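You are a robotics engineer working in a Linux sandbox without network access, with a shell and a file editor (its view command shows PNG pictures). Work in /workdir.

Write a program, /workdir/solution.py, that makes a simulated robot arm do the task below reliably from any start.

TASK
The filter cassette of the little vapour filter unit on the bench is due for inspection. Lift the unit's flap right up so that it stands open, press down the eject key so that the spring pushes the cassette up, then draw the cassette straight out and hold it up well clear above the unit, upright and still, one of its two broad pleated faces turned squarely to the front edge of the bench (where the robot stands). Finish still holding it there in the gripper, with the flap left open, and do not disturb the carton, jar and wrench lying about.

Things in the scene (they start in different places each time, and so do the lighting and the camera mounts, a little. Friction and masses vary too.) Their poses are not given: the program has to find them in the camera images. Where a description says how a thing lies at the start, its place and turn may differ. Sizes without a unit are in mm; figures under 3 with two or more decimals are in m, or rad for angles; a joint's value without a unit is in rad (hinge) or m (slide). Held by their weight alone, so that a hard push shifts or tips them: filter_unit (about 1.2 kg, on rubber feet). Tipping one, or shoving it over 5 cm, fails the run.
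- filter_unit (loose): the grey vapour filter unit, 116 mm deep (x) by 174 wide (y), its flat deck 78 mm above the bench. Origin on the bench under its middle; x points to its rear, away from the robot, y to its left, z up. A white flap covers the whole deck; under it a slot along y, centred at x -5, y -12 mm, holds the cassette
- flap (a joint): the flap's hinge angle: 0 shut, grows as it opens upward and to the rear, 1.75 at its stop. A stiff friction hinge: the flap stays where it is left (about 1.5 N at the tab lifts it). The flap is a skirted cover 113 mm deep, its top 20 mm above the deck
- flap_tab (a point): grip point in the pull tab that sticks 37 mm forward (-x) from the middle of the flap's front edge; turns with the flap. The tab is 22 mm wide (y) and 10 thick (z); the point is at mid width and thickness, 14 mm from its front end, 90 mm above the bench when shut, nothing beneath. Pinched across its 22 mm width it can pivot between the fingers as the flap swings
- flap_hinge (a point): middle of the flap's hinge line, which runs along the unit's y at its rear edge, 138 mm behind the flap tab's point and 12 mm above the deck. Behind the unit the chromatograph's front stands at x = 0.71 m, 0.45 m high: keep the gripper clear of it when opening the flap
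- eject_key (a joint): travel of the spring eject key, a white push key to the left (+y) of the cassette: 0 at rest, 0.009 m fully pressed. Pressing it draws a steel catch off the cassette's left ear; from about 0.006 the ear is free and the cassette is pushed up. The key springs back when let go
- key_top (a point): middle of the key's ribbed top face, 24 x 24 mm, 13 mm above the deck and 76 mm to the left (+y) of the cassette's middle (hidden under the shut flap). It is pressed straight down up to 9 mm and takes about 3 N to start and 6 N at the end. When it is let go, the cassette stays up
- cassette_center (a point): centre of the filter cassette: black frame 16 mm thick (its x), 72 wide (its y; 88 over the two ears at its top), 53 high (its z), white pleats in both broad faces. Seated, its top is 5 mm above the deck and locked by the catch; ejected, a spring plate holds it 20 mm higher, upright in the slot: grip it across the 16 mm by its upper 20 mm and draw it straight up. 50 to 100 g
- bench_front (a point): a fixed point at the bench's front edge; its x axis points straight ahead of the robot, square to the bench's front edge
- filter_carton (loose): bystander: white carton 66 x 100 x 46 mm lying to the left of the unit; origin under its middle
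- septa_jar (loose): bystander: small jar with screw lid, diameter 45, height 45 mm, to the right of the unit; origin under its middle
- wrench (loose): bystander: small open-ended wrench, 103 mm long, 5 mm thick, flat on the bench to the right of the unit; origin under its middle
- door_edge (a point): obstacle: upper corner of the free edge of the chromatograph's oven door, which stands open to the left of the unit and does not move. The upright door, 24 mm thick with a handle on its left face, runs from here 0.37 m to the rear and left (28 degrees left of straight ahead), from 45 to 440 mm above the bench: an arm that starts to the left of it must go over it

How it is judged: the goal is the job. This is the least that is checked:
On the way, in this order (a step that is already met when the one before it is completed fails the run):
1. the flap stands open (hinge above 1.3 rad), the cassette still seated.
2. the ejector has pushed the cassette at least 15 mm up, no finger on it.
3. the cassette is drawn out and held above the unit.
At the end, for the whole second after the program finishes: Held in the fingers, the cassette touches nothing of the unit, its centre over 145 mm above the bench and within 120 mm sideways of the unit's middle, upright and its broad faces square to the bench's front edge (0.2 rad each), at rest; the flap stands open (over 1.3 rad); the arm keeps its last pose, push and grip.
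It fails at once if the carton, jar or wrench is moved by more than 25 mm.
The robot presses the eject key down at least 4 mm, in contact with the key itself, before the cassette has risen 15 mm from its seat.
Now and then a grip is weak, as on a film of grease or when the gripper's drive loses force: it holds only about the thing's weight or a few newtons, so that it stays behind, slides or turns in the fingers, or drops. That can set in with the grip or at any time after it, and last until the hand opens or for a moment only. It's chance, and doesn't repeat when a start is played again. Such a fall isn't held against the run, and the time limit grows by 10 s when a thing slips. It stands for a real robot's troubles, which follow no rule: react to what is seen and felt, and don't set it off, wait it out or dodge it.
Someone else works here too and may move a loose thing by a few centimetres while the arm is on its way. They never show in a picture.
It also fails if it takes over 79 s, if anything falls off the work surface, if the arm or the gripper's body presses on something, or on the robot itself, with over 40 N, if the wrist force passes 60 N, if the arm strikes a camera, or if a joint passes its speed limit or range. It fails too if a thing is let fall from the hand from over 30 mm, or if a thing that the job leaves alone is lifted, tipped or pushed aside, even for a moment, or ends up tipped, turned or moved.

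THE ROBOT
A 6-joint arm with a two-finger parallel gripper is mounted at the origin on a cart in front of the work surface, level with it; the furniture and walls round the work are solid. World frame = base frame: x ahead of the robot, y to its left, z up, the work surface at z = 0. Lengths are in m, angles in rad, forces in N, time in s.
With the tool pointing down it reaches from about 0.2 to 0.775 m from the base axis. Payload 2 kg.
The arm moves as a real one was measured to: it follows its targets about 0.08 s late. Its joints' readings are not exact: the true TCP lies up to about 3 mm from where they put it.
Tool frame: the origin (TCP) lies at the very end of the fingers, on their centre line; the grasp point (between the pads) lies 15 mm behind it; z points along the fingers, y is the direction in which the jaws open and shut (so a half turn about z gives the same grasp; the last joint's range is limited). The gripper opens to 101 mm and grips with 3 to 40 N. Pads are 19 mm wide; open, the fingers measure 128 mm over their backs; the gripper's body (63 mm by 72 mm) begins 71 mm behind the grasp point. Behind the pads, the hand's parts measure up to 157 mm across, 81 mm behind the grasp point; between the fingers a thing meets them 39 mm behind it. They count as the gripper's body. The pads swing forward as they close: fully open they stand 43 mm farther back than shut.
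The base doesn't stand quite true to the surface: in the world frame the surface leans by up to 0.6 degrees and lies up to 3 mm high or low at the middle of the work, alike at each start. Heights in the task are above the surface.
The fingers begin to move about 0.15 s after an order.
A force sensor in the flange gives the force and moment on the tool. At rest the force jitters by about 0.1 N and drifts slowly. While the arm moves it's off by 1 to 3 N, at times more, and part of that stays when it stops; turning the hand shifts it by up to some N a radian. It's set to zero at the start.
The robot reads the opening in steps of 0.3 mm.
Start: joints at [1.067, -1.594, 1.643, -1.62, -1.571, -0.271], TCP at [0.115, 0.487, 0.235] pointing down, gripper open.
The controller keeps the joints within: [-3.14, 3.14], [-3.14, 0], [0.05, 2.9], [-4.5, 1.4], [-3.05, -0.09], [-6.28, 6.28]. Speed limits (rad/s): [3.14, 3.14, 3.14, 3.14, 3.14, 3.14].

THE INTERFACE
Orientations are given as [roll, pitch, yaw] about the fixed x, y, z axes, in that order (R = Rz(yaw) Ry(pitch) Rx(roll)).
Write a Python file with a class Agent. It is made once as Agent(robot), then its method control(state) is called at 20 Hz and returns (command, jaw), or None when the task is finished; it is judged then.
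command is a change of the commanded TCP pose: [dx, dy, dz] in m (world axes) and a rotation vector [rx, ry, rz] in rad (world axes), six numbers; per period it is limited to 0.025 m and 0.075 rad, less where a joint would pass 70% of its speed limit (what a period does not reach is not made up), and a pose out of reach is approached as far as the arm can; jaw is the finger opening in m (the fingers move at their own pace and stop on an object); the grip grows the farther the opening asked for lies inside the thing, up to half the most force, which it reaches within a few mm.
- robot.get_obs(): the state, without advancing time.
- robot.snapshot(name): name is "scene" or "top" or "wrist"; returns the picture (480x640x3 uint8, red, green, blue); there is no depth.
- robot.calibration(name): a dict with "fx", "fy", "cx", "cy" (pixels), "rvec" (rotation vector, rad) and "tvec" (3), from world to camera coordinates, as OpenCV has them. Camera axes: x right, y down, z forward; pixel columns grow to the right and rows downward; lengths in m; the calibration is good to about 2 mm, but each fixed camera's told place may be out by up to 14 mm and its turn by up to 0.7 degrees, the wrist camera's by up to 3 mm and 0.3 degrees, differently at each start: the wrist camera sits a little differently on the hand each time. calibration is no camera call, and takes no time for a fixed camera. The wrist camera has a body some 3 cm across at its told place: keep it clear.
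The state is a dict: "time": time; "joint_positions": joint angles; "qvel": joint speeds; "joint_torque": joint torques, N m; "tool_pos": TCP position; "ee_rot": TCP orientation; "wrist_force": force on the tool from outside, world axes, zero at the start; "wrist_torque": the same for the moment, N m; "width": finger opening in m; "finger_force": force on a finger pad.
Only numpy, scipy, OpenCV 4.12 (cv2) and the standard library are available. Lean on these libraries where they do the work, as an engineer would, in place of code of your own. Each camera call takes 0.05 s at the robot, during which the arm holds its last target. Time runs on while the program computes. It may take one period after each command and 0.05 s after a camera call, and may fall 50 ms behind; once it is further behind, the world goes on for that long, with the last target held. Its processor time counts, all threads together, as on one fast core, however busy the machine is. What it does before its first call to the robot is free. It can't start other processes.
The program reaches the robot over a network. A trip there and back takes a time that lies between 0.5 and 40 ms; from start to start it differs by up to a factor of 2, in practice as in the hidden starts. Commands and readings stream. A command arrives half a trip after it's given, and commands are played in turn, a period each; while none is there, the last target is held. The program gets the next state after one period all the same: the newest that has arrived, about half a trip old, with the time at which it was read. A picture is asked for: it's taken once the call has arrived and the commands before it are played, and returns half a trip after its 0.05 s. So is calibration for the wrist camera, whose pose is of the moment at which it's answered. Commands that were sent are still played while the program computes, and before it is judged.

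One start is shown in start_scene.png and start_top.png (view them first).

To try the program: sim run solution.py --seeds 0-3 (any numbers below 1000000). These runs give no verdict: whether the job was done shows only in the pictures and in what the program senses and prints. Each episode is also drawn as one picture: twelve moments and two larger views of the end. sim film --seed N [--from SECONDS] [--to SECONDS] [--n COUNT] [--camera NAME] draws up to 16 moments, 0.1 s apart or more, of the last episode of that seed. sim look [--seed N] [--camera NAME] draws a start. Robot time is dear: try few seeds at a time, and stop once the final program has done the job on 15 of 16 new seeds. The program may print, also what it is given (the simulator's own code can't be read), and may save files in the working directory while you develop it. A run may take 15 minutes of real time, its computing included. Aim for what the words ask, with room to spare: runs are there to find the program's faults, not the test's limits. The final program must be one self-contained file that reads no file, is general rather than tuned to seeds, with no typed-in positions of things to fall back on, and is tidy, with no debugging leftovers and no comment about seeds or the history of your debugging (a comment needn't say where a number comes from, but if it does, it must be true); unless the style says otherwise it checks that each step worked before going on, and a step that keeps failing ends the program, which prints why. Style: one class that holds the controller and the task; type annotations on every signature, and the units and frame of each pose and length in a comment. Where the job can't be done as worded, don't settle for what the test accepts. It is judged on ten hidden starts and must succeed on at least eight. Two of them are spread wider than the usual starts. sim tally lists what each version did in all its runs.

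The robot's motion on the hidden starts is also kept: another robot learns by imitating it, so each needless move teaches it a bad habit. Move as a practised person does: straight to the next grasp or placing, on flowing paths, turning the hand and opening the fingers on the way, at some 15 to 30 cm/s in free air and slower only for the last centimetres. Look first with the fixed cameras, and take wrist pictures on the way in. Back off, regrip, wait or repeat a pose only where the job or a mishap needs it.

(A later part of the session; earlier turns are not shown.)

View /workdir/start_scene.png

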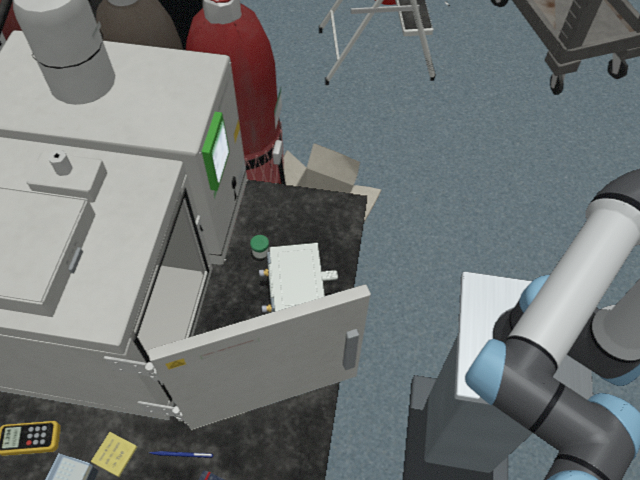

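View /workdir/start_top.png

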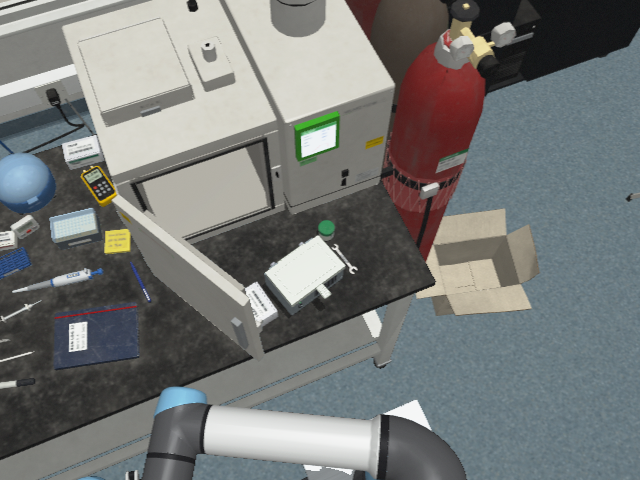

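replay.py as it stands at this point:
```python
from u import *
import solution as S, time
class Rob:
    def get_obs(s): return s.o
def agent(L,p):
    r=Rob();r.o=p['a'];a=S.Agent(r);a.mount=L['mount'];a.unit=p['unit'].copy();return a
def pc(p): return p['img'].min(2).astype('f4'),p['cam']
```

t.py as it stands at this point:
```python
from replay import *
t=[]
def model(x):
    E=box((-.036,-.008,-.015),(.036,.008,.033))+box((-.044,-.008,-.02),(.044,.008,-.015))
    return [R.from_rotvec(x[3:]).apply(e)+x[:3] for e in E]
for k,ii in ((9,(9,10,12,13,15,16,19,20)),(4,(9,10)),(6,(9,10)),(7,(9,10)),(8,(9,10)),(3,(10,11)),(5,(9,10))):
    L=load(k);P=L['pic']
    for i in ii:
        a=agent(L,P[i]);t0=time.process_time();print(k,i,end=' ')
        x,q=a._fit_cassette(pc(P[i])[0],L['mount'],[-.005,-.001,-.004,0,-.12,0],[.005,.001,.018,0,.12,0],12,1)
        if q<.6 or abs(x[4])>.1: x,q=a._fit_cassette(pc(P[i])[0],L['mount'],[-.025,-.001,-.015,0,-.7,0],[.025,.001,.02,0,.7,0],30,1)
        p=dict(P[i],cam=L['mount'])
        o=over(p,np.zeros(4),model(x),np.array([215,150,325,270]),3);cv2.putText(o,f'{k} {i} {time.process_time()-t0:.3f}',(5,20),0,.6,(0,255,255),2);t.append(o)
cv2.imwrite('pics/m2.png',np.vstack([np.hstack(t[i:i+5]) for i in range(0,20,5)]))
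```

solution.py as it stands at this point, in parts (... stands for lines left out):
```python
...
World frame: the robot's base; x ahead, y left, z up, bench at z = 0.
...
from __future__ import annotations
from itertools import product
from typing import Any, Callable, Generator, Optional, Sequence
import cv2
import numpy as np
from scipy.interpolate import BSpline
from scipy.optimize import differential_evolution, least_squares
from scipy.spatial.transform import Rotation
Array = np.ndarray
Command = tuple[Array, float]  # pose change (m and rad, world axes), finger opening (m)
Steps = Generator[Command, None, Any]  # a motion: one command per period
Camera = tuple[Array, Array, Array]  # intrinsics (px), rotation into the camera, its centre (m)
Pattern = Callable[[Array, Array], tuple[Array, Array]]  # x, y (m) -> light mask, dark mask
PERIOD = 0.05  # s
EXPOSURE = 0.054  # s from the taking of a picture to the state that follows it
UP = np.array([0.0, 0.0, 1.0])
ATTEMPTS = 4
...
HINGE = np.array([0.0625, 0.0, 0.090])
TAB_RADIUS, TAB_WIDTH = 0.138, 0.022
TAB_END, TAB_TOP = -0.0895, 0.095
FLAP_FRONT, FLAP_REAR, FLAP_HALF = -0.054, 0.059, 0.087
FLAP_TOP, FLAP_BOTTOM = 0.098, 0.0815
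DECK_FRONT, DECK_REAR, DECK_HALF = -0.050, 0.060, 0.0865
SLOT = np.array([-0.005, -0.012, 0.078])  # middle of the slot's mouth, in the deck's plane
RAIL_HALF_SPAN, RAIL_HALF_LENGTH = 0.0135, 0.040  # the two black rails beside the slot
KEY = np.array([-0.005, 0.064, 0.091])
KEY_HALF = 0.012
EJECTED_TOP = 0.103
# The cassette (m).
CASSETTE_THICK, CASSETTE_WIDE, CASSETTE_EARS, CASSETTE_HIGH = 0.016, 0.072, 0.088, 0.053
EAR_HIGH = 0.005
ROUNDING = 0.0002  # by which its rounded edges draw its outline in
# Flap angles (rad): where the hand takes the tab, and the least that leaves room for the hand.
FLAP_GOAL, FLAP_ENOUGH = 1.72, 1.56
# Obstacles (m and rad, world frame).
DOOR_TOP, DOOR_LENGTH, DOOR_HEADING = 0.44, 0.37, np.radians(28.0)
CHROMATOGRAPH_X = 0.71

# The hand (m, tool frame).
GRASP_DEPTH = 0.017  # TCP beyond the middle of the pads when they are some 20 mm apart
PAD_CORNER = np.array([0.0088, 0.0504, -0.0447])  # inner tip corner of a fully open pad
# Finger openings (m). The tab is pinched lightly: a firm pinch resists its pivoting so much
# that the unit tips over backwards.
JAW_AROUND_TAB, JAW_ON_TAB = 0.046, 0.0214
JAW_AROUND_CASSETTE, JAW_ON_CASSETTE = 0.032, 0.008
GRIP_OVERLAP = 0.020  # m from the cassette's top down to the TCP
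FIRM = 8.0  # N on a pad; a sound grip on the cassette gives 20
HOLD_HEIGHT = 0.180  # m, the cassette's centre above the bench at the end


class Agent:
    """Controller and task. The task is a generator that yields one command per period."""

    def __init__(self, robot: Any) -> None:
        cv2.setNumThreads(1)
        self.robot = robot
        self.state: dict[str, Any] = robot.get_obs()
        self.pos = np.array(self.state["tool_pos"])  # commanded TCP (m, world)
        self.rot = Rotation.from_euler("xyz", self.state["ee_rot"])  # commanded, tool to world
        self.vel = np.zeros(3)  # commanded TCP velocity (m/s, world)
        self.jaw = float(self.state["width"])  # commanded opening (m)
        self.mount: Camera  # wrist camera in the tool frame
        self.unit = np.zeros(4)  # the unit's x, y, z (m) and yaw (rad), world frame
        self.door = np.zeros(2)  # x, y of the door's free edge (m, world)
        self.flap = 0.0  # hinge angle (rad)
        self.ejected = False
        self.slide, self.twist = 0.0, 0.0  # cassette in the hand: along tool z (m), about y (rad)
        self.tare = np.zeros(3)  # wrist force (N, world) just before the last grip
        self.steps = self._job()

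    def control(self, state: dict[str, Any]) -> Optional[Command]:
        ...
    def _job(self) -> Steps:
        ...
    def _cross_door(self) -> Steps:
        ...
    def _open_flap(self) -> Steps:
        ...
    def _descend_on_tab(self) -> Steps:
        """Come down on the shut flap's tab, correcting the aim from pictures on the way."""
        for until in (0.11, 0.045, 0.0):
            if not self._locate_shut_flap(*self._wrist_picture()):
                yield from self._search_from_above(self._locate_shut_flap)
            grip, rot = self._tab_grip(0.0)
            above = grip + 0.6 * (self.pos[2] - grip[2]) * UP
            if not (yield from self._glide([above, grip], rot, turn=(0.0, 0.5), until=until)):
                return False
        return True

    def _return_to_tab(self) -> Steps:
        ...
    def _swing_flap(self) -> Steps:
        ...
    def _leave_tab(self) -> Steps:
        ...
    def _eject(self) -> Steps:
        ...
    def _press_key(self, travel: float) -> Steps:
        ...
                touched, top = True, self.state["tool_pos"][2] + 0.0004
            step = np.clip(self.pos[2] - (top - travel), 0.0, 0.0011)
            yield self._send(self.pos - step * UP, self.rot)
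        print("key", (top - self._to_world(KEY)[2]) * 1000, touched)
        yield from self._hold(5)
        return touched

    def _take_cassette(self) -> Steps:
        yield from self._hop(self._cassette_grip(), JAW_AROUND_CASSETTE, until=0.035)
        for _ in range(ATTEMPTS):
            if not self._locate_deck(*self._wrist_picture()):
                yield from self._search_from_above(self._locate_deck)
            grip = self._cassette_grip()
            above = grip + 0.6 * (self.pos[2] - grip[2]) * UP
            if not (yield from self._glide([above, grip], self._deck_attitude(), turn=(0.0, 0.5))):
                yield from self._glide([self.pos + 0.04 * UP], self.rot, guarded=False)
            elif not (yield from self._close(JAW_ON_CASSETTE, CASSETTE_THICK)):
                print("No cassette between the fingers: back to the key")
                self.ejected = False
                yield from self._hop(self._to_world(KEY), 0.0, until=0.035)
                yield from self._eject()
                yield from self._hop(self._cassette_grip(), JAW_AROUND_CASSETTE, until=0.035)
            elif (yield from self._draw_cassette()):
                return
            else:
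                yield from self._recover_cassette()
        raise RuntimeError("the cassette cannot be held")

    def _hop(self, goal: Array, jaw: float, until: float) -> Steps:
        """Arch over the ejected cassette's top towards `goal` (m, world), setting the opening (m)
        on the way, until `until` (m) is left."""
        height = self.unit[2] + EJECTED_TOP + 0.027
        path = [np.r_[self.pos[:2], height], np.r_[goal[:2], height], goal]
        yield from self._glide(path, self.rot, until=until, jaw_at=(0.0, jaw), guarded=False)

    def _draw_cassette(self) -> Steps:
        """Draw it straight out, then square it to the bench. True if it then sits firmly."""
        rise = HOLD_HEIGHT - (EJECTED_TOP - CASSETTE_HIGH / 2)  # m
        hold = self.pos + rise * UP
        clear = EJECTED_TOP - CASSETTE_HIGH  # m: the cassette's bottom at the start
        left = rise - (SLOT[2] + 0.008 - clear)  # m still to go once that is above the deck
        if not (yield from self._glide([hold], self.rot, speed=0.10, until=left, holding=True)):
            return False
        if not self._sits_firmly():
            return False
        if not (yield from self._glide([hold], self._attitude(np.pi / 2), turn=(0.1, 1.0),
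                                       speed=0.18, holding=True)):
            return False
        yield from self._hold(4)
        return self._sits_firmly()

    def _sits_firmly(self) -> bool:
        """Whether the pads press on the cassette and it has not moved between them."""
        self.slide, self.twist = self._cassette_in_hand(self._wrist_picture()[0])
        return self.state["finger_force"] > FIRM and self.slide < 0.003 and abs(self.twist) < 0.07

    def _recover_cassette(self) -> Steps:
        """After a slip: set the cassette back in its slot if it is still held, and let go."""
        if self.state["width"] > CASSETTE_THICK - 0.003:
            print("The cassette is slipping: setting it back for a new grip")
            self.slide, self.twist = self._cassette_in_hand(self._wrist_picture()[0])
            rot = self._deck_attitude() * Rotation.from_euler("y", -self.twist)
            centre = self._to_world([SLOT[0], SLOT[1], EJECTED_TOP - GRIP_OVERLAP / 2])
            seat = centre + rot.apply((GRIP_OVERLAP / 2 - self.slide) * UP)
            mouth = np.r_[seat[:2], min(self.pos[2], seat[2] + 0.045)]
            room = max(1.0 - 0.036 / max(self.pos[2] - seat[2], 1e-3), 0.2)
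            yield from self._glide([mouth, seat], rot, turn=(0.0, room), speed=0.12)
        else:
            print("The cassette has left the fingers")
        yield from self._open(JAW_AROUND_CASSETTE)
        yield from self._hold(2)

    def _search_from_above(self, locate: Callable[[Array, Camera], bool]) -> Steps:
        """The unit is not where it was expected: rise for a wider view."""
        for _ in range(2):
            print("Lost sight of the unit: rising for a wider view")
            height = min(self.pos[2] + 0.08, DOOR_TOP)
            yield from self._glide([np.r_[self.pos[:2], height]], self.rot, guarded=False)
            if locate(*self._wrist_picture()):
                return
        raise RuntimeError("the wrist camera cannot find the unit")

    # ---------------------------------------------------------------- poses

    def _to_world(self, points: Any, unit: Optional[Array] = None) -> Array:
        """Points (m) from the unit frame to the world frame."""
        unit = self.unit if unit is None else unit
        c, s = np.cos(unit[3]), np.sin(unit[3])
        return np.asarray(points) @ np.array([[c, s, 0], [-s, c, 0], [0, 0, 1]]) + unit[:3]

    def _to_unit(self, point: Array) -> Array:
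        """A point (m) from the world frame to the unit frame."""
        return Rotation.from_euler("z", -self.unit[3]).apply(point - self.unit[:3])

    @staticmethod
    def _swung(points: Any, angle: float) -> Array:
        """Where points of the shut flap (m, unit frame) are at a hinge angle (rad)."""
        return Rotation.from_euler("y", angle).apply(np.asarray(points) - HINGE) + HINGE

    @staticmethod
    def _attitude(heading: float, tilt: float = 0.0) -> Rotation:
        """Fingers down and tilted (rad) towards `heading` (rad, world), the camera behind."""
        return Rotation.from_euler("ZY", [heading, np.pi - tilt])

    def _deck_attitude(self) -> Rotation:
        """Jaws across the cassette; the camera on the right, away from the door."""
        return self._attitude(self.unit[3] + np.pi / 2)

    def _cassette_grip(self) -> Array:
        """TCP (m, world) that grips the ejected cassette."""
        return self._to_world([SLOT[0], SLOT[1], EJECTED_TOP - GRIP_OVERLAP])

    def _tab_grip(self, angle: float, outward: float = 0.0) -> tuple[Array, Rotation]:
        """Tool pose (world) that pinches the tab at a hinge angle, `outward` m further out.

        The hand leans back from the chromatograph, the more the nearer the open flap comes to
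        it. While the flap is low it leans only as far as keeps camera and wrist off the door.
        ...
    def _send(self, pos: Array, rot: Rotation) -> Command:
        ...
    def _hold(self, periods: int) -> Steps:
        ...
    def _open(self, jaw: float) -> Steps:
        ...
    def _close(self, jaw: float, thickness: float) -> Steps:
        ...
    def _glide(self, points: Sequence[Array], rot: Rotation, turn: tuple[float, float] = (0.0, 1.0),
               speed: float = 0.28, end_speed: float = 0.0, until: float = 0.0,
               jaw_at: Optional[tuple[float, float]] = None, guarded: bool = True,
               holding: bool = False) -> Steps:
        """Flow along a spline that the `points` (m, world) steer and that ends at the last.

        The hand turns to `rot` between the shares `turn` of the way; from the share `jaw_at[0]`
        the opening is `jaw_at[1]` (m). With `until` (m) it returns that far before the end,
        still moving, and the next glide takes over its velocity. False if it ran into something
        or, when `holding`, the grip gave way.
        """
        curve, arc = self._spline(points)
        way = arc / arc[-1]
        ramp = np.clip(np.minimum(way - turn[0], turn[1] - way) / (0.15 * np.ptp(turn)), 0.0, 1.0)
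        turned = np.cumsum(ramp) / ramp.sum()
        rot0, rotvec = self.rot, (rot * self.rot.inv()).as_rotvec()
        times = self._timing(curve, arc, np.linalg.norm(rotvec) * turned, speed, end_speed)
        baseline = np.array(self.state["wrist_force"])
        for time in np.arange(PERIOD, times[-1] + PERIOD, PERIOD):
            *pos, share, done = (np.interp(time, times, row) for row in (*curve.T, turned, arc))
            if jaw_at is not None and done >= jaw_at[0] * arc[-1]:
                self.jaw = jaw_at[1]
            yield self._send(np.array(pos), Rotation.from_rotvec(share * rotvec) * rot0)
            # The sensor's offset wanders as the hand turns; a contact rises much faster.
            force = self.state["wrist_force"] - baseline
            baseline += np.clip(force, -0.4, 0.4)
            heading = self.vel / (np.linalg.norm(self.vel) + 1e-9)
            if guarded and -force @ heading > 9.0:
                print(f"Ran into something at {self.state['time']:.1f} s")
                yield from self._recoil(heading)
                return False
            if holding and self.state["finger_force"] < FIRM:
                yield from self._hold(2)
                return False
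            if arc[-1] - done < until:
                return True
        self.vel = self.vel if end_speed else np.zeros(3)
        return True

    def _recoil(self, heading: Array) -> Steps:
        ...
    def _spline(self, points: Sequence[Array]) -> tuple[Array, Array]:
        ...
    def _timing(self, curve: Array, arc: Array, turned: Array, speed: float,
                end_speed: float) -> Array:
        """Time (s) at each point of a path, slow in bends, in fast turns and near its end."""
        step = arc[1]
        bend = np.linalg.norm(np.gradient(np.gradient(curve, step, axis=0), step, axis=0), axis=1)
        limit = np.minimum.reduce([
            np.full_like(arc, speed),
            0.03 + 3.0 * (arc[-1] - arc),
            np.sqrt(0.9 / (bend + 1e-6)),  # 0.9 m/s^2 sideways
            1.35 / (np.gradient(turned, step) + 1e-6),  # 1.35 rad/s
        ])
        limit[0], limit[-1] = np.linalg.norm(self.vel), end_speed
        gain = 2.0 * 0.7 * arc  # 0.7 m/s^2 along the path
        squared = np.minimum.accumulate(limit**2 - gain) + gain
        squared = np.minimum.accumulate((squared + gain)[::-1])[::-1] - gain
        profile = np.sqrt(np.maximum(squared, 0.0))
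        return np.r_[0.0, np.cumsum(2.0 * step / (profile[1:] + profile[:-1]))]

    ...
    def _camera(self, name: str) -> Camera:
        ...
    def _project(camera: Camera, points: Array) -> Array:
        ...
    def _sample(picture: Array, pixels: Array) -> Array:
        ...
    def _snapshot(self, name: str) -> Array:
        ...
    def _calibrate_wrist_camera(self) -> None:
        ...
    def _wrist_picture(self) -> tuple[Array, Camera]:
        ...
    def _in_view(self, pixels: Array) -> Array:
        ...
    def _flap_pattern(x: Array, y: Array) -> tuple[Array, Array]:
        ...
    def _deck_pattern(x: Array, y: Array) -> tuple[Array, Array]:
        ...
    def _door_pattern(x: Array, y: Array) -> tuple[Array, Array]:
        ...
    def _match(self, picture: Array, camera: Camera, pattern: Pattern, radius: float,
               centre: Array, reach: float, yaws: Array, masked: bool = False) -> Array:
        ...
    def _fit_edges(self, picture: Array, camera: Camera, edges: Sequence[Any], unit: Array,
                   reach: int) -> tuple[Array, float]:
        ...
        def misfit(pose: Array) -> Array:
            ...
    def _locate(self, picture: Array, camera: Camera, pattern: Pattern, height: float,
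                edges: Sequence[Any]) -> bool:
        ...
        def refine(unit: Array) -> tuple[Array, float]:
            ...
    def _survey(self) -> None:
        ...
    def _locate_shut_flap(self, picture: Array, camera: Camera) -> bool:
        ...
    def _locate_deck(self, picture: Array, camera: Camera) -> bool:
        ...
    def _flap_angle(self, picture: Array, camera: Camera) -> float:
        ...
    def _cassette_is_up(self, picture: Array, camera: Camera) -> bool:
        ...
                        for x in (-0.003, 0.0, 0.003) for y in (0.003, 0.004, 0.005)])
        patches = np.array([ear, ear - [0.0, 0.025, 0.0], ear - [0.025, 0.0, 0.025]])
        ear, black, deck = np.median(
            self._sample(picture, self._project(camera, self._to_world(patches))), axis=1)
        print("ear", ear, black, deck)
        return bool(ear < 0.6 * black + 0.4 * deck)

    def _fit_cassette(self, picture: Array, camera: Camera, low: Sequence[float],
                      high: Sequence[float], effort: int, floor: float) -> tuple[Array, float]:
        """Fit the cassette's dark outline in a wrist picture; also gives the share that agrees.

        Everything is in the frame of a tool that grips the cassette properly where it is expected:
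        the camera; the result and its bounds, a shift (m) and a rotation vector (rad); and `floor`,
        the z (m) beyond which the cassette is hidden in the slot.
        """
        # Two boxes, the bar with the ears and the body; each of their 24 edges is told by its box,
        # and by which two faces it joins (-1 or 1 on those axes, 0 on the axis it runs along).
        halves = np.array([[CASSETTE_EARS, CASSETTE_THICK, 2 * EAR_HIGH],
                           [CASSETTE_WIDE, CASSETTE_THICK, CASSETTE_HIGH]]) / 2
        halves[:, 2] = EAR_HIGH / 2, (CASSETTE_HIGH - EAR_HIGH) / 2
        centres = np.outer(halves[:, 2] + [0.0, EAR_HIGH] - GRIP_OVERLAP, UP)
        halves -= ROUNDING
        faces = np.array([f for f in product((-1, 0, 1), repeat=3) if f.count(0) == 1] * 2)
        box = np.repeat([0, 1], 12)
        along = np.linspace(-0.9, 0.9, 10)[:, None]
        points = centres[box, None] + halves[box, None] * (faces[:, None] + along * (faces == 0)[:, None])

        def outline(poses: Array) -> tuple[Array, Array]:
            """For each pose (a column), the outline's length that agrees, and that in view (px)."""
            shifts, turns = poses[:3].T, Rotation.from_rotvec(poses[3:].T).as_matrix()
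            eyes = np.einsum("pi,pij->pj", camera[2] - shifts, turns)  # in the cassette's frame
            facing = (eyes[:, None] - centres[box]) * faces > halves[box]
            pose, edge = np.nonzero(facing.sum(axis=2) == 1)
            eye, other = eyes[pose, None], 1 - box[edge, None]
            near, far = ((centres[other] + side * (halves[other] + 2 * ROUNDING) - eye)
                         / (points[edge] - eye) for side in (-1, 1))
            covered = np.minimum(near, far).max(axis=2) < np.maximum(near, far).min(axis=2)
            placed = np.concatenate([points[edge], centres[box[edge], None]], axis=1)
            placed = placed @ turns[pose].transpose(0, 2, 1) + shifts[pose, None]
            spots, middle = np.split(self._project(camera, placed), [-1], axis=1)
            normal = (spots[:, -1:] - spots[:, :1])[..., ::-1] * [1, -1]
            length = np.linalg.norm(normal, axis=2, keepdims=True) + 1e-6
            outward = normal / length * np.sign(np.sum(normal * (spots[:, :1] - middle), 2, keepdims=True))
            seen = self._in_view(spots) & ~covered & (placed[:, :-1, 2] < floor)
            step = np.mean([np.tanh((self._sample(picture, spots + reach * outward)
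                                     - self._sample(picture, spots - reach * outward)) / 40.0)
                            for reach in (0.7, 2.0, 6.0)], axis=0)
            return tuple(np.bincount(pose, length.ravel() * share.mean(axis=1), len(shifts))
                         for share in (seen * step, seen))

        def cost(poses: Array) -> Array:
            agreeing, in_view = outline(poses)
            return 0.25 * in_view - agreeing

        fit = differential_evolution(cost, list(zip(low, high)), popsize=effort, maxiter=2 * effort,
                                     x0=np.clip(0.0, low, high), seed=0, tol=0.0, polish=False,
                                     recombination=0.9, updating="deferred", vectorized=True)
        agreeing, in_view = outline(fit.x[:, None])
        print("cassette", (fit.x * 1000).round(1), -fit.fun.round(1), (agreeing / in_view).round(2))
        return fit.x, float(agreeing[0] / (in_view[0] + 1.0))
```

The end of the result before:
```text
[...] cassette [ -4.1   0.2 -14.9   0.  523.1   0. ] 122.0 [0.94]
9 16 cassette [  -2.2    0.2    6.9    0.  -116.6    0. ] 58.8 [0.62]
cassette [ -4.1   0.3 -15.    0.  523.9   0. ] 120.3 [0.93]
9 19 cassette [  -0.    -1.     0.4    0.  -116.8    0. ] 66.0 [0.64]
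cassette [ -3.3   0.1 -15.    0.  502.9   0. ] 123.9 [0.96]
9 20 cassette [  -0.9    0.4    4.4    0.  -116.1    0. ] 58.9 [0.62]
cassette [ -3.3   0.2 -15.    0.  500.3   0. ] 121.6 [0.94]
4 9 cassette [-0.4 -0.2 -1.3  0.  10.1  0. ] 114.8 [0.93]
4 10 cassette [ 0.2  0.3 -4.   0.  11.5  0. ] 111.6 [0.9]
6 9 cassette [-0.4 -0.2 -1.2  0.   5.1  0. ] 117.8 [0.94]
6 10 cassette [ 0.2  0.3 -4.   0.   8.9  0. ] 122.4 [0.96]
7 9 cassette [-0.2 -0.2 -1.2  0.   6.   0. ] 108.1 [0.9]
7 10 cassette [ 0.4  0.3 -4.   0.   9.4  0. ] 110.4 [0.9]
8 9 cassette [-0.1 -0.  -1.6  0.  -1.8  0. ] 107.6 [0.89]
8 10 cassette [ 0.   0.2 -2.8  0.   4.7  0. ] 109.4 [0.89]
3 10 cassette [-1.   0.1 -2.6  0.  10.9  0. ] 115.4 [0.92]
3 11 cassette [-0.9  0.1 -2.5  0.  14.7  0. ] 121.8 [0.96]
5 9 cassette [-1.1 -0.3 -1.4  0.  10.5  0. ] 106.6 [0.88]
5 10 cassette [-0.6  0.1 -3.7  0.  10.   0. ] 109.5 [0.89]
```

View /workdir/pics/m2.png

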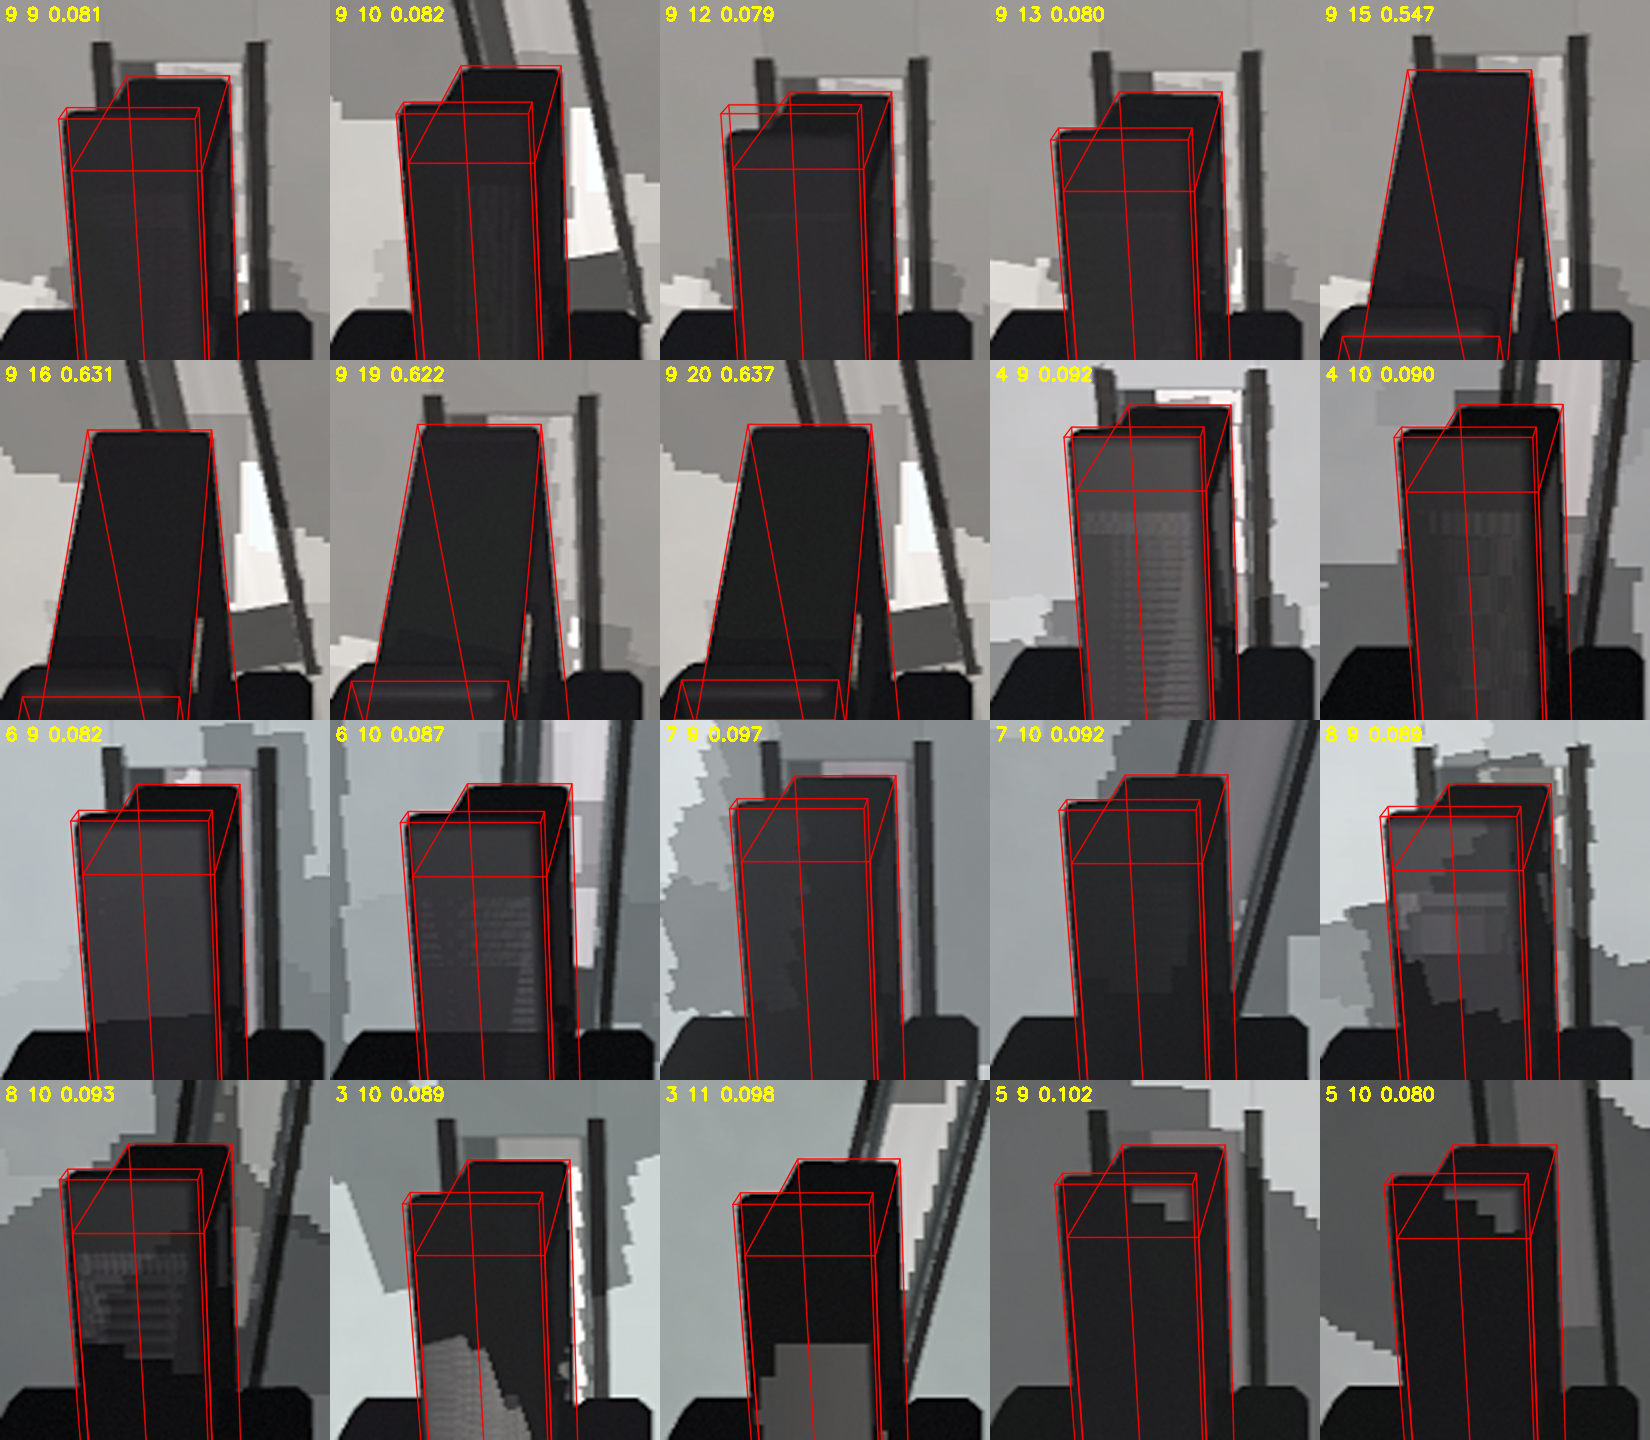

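```bash
cd /workdir; python3 - <<'E'
s=open('solution.py').read()
def rep(a,b):
    global s
    assert s.count(a)==1,(s.count(a),a);s=s.replace(a,b)
a=s.index("    def _take_cassette(");b=s.index("    def _hop(")
s=s[:a]+'''    def _take_cassette(self) -> Steps:
        yield from self._hop(self._seat()[0], JAW_AROUND_CASSETTE, until=0.035)
        if not self._locate_deck(*self._wrist_picture()):
            yield from self._search_from_above(self._locate_deck)
        grip, rot = self._seat()
        for _ in range(ATTEMPTS + 1):
            above = grip - rot.apply(0.6 * max(self.pos[2] - grip[2], 0.0) * UP)
            in_slot = False
            if ((yield from self._glide([above, grip], rot, turn=(0.0, 0.6)))
                    and (yield from self._close(JAW_ON_CASSETTE, CASSETTE_THICK))):
                if (yield from self._draw_cassette()):
                    return
                print("The cassette slipped: it needs a new grip")
                in_slot = yield from self._set_cassette_back()
            yield from self._open(JAW_AROUND_CASSETTE)
            grip, rot = self._seat() if in_slot else (yield from self._find_cassette())
        raise RuntimeError("the cassette cannot be held")

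'''+s[b:]
a=s.index("    def _draw_cassette(");b=s.index("    def _search_from_above(")
s=s[:a]+'''    def _draw_cassette(self) -> Steps:
        """Draw it straight out, then square it to the bench. True if it then sits firmly."""
        self.in_hand = np.zeros(6)
        below_tcp = CASSETTE_HIGH / 2 - GRIP_OVERLAP  # m, down to the cassette's centre
        hold = np.r_[self.pos[:2], self.unit[2] + HOLD_HEIGHT + below_tcp]
        left = hold[2] - self.pos[2] - (SLOT_DEPTH + 0.008)  # m to go once it is out of the slot
        if not (yield from self._glide([hold], self.rot, speed=0.10, until=left, holding=True)):
            return False
        first = self._cassette_in_hand()
        if first[2] > 0.005 or abs(first[4]) > 0.1:
            return False
        if not (yield from self._glide([hold], self._attitude(np.pi / 2), turn=(0.1, 1.0),
                                       speed=0.18, holding=True)):
            return False
        yield from self._hold(3)
        last = self._cassette_in_hand()
        return (last[2] - first[2] < 0.003 and abs(last[4]) < 0.1
                and self.state["finger_force"] > FIRM)

    def _set_cassette_back(self) -> Steps:
        """Hurry a slipping cassette back into its slot. True if it got there in the fingers."""

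        def still_held() -> bool:
            return self.state["width"] > CASSETTE_THICK - 0.003

        def seated_hand() -> tuple[Array, Rotation]:
            seat, rot = self._seat()
            rot = rot * Rotation.from_rotvec(-self.in_hand[3:])
            return seat - rot.apply(self.in_hand[:3] * [1, 0, 1]), rot

        self.vel = np.zeros(3)
        seat, rot = seated_hand()
        mouth = seat + (SLOT_DEPTH + 0.012) * UP
        if still_held() and self.pos[2] > mouth[2]:
            yield from self._glide([mouth], rot, end_speed=0.12, hurry=True)
            if still_held() and self.state["finger_force"] > FIRM:  # It will not align itself.
                self._cassette_in_hand()
                seat, rot = seated_hand()
        if not still_held():
            return False
        above = np.r_[seat[:2], self.pos[2] - 0.1 * (self.pos[2] - seat[2])]
        arrived = yield from self._glide([above, seat], rot, turn=(0.0, 0.3), speed=0.12)
        return arrived and still_held()

    def _find_cassette(self) -> Steps:
        """Rise, and see how the cassette stands; gives the tool pose (world) that grips it."""
        view = self._to_world(SLOT + [0.0, 0.025, 0.105])
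        yield from self._glide([np.r_[self.pos[:2], view[2]], view], self._deck_attitude(),
                               turn=(0.4, 1.0), guarded=False)
        yield from self._hold(2)
        picture, camera = self._wrist_picture()
        self._locate_deck(picture, camera)
        seat, rot = self._seat()
        seen_from = (camera[0], camera[1] @ rot.as_matrix(), rot.inv().apply(camera[2] - seat))
        pose, agreement = self._fit_cassette(
            picture, seen_from, [-0.02, -0.02, -0.035, -0.4, -0.6, -0.6],
            [0.02, 0.02, 0.022, 0.4, 0.6, 0.6], 40, EJECTED_TOP - GRIP_OVERLAP - SLOT[2])
        if agreement < 0.6:
            raise RuntimeError("the cassette has fallen over or off the unit")
        if pose[2] > 0.012:
            print("The cassette is locked in its seat: back to the key")
            self.ejected = False
            yield from self._hop(self._to_world(KEY), 0.0, until=0.04)
            yield from self._eject()
            yield from self._hop(self._seat()[0], JAW_AROUND_CASSETTE, until=0.035)
            return self._seat()
        # A sideways lean is left to the closing fingers; the grip is never deeper than the seat.
        turn = Rotation.from_rotvec(pose[3:])
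        top = pose[:3] + turn.apply(-GRIP_OVERLAP / 2 * UP)
        turn = Rotation.from_euler("ZY", turn.as_euler("ZYX")[:2])
        grip = seat + rot.apply(top + turn.apply(GRIP_OVERLAP / 2 * UP))
        self.jaw = JAW_AROUND_CASSETTE + 0.008
        return np.maximum(grip, [-np.inf, -np.inf, seat[2]]), rot * turn

'''+s[b:]
rep('''    def _cassette_grip(self) -> Array:
        """TCP (m, world) that grips the ejected cassette."""
        return self._to_world([SLOT[0], SLOT[1], EJECTED_TOP - GRIP_OVERLAP])
''','''    def _seat(self) -> tuple[Array, Rotation]:
        """Tool pose (m, world) that grips the ejected cassette in its slot."""
        grip = self._to_world([SLOT[0], SLOT[1], EJECTED_TOP - GRIP_OVERLAP])
        return grip, self._deck_attitude()
''')
rep("EAR_HIGH = 0.005\n","EAR_HIGH = 0.005\nSLOT_DEPTH = SLOT[2] - (EJECTED_TOP - CASSETTE_HIGH)  # how deep it stands in the slot, ejected\n")
rep("        self.slide, self.twist = 0.0, 0.0  # cassette in the hand: along tool z (m), about y (rad)\n","        self.in_hand = np.zeros(6)  # the held cassette's shift (m) and turn (rad), tool frame\n")
rep("    def _fit_cassette(",'''    def _cassette_in_hand(self) -> Array:
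        """Measure the held cassette's shift (m) and turn (rad) from a proper grip (tool frame)."""
        picture = self._wrist_picture()[0]
        pose, agreement = self._fit_cassette(picture, self.mount, [-0.005, 0, -0.005, 0, -0.12, 0],
                                             [0.005, 0, 0.018, 0, 0.12, 0], 10, np.inf)
        if agreement < 0.75:
            pose, agreement = self._fit_cassette(picture, self.mount, [-0.015, 0, -0.015, 0, -0.7, 0],
                                                 [0.015, 0, 0.02, 0, 0.7, 0], 20, np.inf)
        if agreement > 0.5:
            self.in_hand = pose
        return self.in_hand

    def _fit_cassette(''')
rep("holding: bool = False) -> Steps:","holding: bool = False, hurry: bool = False) -> Steps:")
rep("speed, end_speed)\n        baseline","speed, end_speed, hurry)\n        baseline")
rep("end_speed: float) -> Array:","end_speed: float, hurry: bool) -> Array:")
rep("0.03 + 3.0 * (arc[-1] - arc),","max(0.03, end_speed) + (9.0 if hurry else 3.0) * (arc[-1] - arc),")
rep("gain = 2.0 * 0.7 * arc  # 0.7 m/s^2 along the path","gain = 2.0 * (2.0 if hurry else 0.7) * arc  # from the m/s^2 allowed along the path")
rep('''                yield from self._hold(2)
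                return False
''','''                return False
''')
rep("FIRM = 8.0 ","FIRM = 13.0 ")
open('solution.py','w').write(s)
E
cat > t.py <<'E'
from replay import *
t=[]
for k,ii in ((9,(9,10,12,13,15)),(4,(9,10)),(6,(9,10)),(7,(9,10)),(8,(9,10)),(3,(10,11)),(5,(9,10))):
    L=load(k);P=L['pic']
    for i in ii:
        a=agent(L,P[i]);t0=time.process_time();print(k,i,end=' ');a._wrist_picture=lambda:pc(P[i]);a._cassette_in_hand();print('      ',round(time.process_time()-t0,3))
def model(x,seat,rot):
    E=box((-.036,-.008,-.015),(.036,.008,.033))+box((-.044,-.008,-.02),(.044,.008,-.015))
    return [seat+rot.apply(R.from_rotvec(x[3:]).apply(e)+x[:3]) for e in E]
for k,i in ((9,14),(9,18),(9,8),(9,6),(3,8),(5,8),(8,8),(7,8),(4,6),(1,9)):
    L=load(k);p=L['pic'][i];a=agent(L,p);picture,camera=pc(p);a.ejected=i not in(6,9);a._locate_deck(picture,camera);seat,rot=a._seat();t0=time.process_time()
    seen_from = (camera[0], camera[1] @ rot.as_matrix(), rot.inv().apply(camera[2] - seat))
    x,q=a._fit_cassette(picture, seen_from, [-0.02, -0.02, -0.035, -0.4, -0.6, -0.6],[0.02, 0.02, 0.022, 0.4, 0.6, 0.6], 40, .005)
    o=over(p,np.zeros(4),model(x,seat,rot),np.array([190,0,360,330]),2);cv2.putText(o,f'{k} {i} {time.process_time()-t0:.3f}',(5,20),0,.6,(0,255,255),2);t.append(o)
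cv2.imwrite('pics/m2.png',np.vstack([np.hstack(t[i:i+5]) for i in range(0,10,5)]))
E
python3 t.py
```

View /workdir/pics/m2.png

```text
9 9 cassette [-1.6  0.  -2.8  0.   4.8  0. ] 111.1 [0.91]
       0.053
9 10 cassette [-1.5  0.   1.1  0.  27.6  0. ] 122.4 [0.97]
       0.054
9 12 cassette [-4.2  0.  -2.6  0.   6.6  0. ] 100.7 [0.9]
       0.059
9 13 cassette [-4.2  0.  -2.3  0.   8.   0. ] 105.8 [0.94]
       0.057
9 15 cassette [  0.9   0.   -3.7   0.  -79.2   0. ] 48.3 [0.53]
cassette [ -4.3   0.  -13.9   0.  518.3   0. ] 121.0 [0.94]
       0.243
4 9 cassette [-0.   0.  -2.6  0.  10.8  0. ] 114.1 [0.92]
       0.055
4 10 cassette [-0.2  0.  -2.5  0.  11.2  0. ] 110.2 [0.9]
       0.057
6 9 cassette [-0.1  0.  -2.5  0.   6.1  0. ] 117.3 [0.94]
       0.06
6 10 cassette [-0.2  0.  -2.5  0.  11.5  0. ] 121.6 [0.96]
       0.057
7 9 cassette [ 0.   0.  -2.9  0.   6.6  0. ] 107.7 [0.89]
       0.059
7 10 cassette [-0.   0.  -1.9  0.   8.9  0. ] 109.3 [0.9]
       0.058
8 9 cassette [-0.1  0.  -1.7  0.  -1.4  0. ] 107.5 [0.88]
       0.064
8 10 cassette [-0.3  0.  -1.5  0.   4.5  0. ] 109.0 [0.89]
       0.057
3 10 cassette [-1.1  0.  -2.3  0.  11.2  0. ] 115.3 [0.92]
       0.05
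3 11 cassette [-1.1  0.  -2.   0.  14.6  0. ] 121.7 [0.96]
       0.053
5 9 cassette [-0.7  0.  -3.2  0.   9.7  0. ] 105.9 [0.87]
       0.059
5 10 cassette [-0.7  0.  -3.1  0.   9.7  0. ] 109.5 [0.89]
       0.052
look 17.21 [505.2 -54.9  -0.2 178.7] 0.95
cassette [  3.9   2.5 -29.1 273.2  34.3  18.7] 129.2 [0.79]
look 21.24 [504.9 -53.7  -0.8 178.5] 0.88
cassette [ -1.6   1.2 -26.8  33.  410.5   9.6] 133.5 [0.84]
look 11.38 [504.9 -54.4   0.1 177.4] 0.9
cassette [  3.3   4.5 -28.5 -43.8  44.4  -8.3] 232.1 [0.87]
look 9.27 [504.4 -53.3  -0.3 178. ] 0.98
cassette [ 12.8   3.6 -26.1 300.4  57.   -0.2] 207.4 [0.84]
look 11.69 [ 568.  -134.6    1.4 -269.3] 0.9
cassette [  -4.6    2.4  -14.7  -89.5 -321.1  -77.2] 157.1 [0.82]
look 11.68 [ 479.  -166.1    0.4   48.7] 0.99
cassette [  4.    4.3 -29.6 -54.2 -52.9 -24.2] 207.2 [0.8]
look 11.72 [ 573.4 -124.7    1.6 -175.1] 0.98
cassette [  0.4  -0.4  -2.9 -22.6  16.9 -14.7] 173.5 [0.91]
look 11.39 [ 556.3  -77.3    0.6 -271.4] 1.0
cassette [  3.8   4.6 -33.7 -47.8  45.1  -5.2] 216.6 [0.88]
look 9.31 [ 508.2 -114.5    0.3 -145.8] 0.97
cassette [   8.8    4.4  -32.2  -54.9 -145.8  -22. ] 221.4 [0.87]
look 11.09 [ 519.9    1.2    0.8 -302.3] 0.94
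cassette [  10.5    2.6  -35.   239.3 -101.1    4.4] 136.7 [0.7]
```

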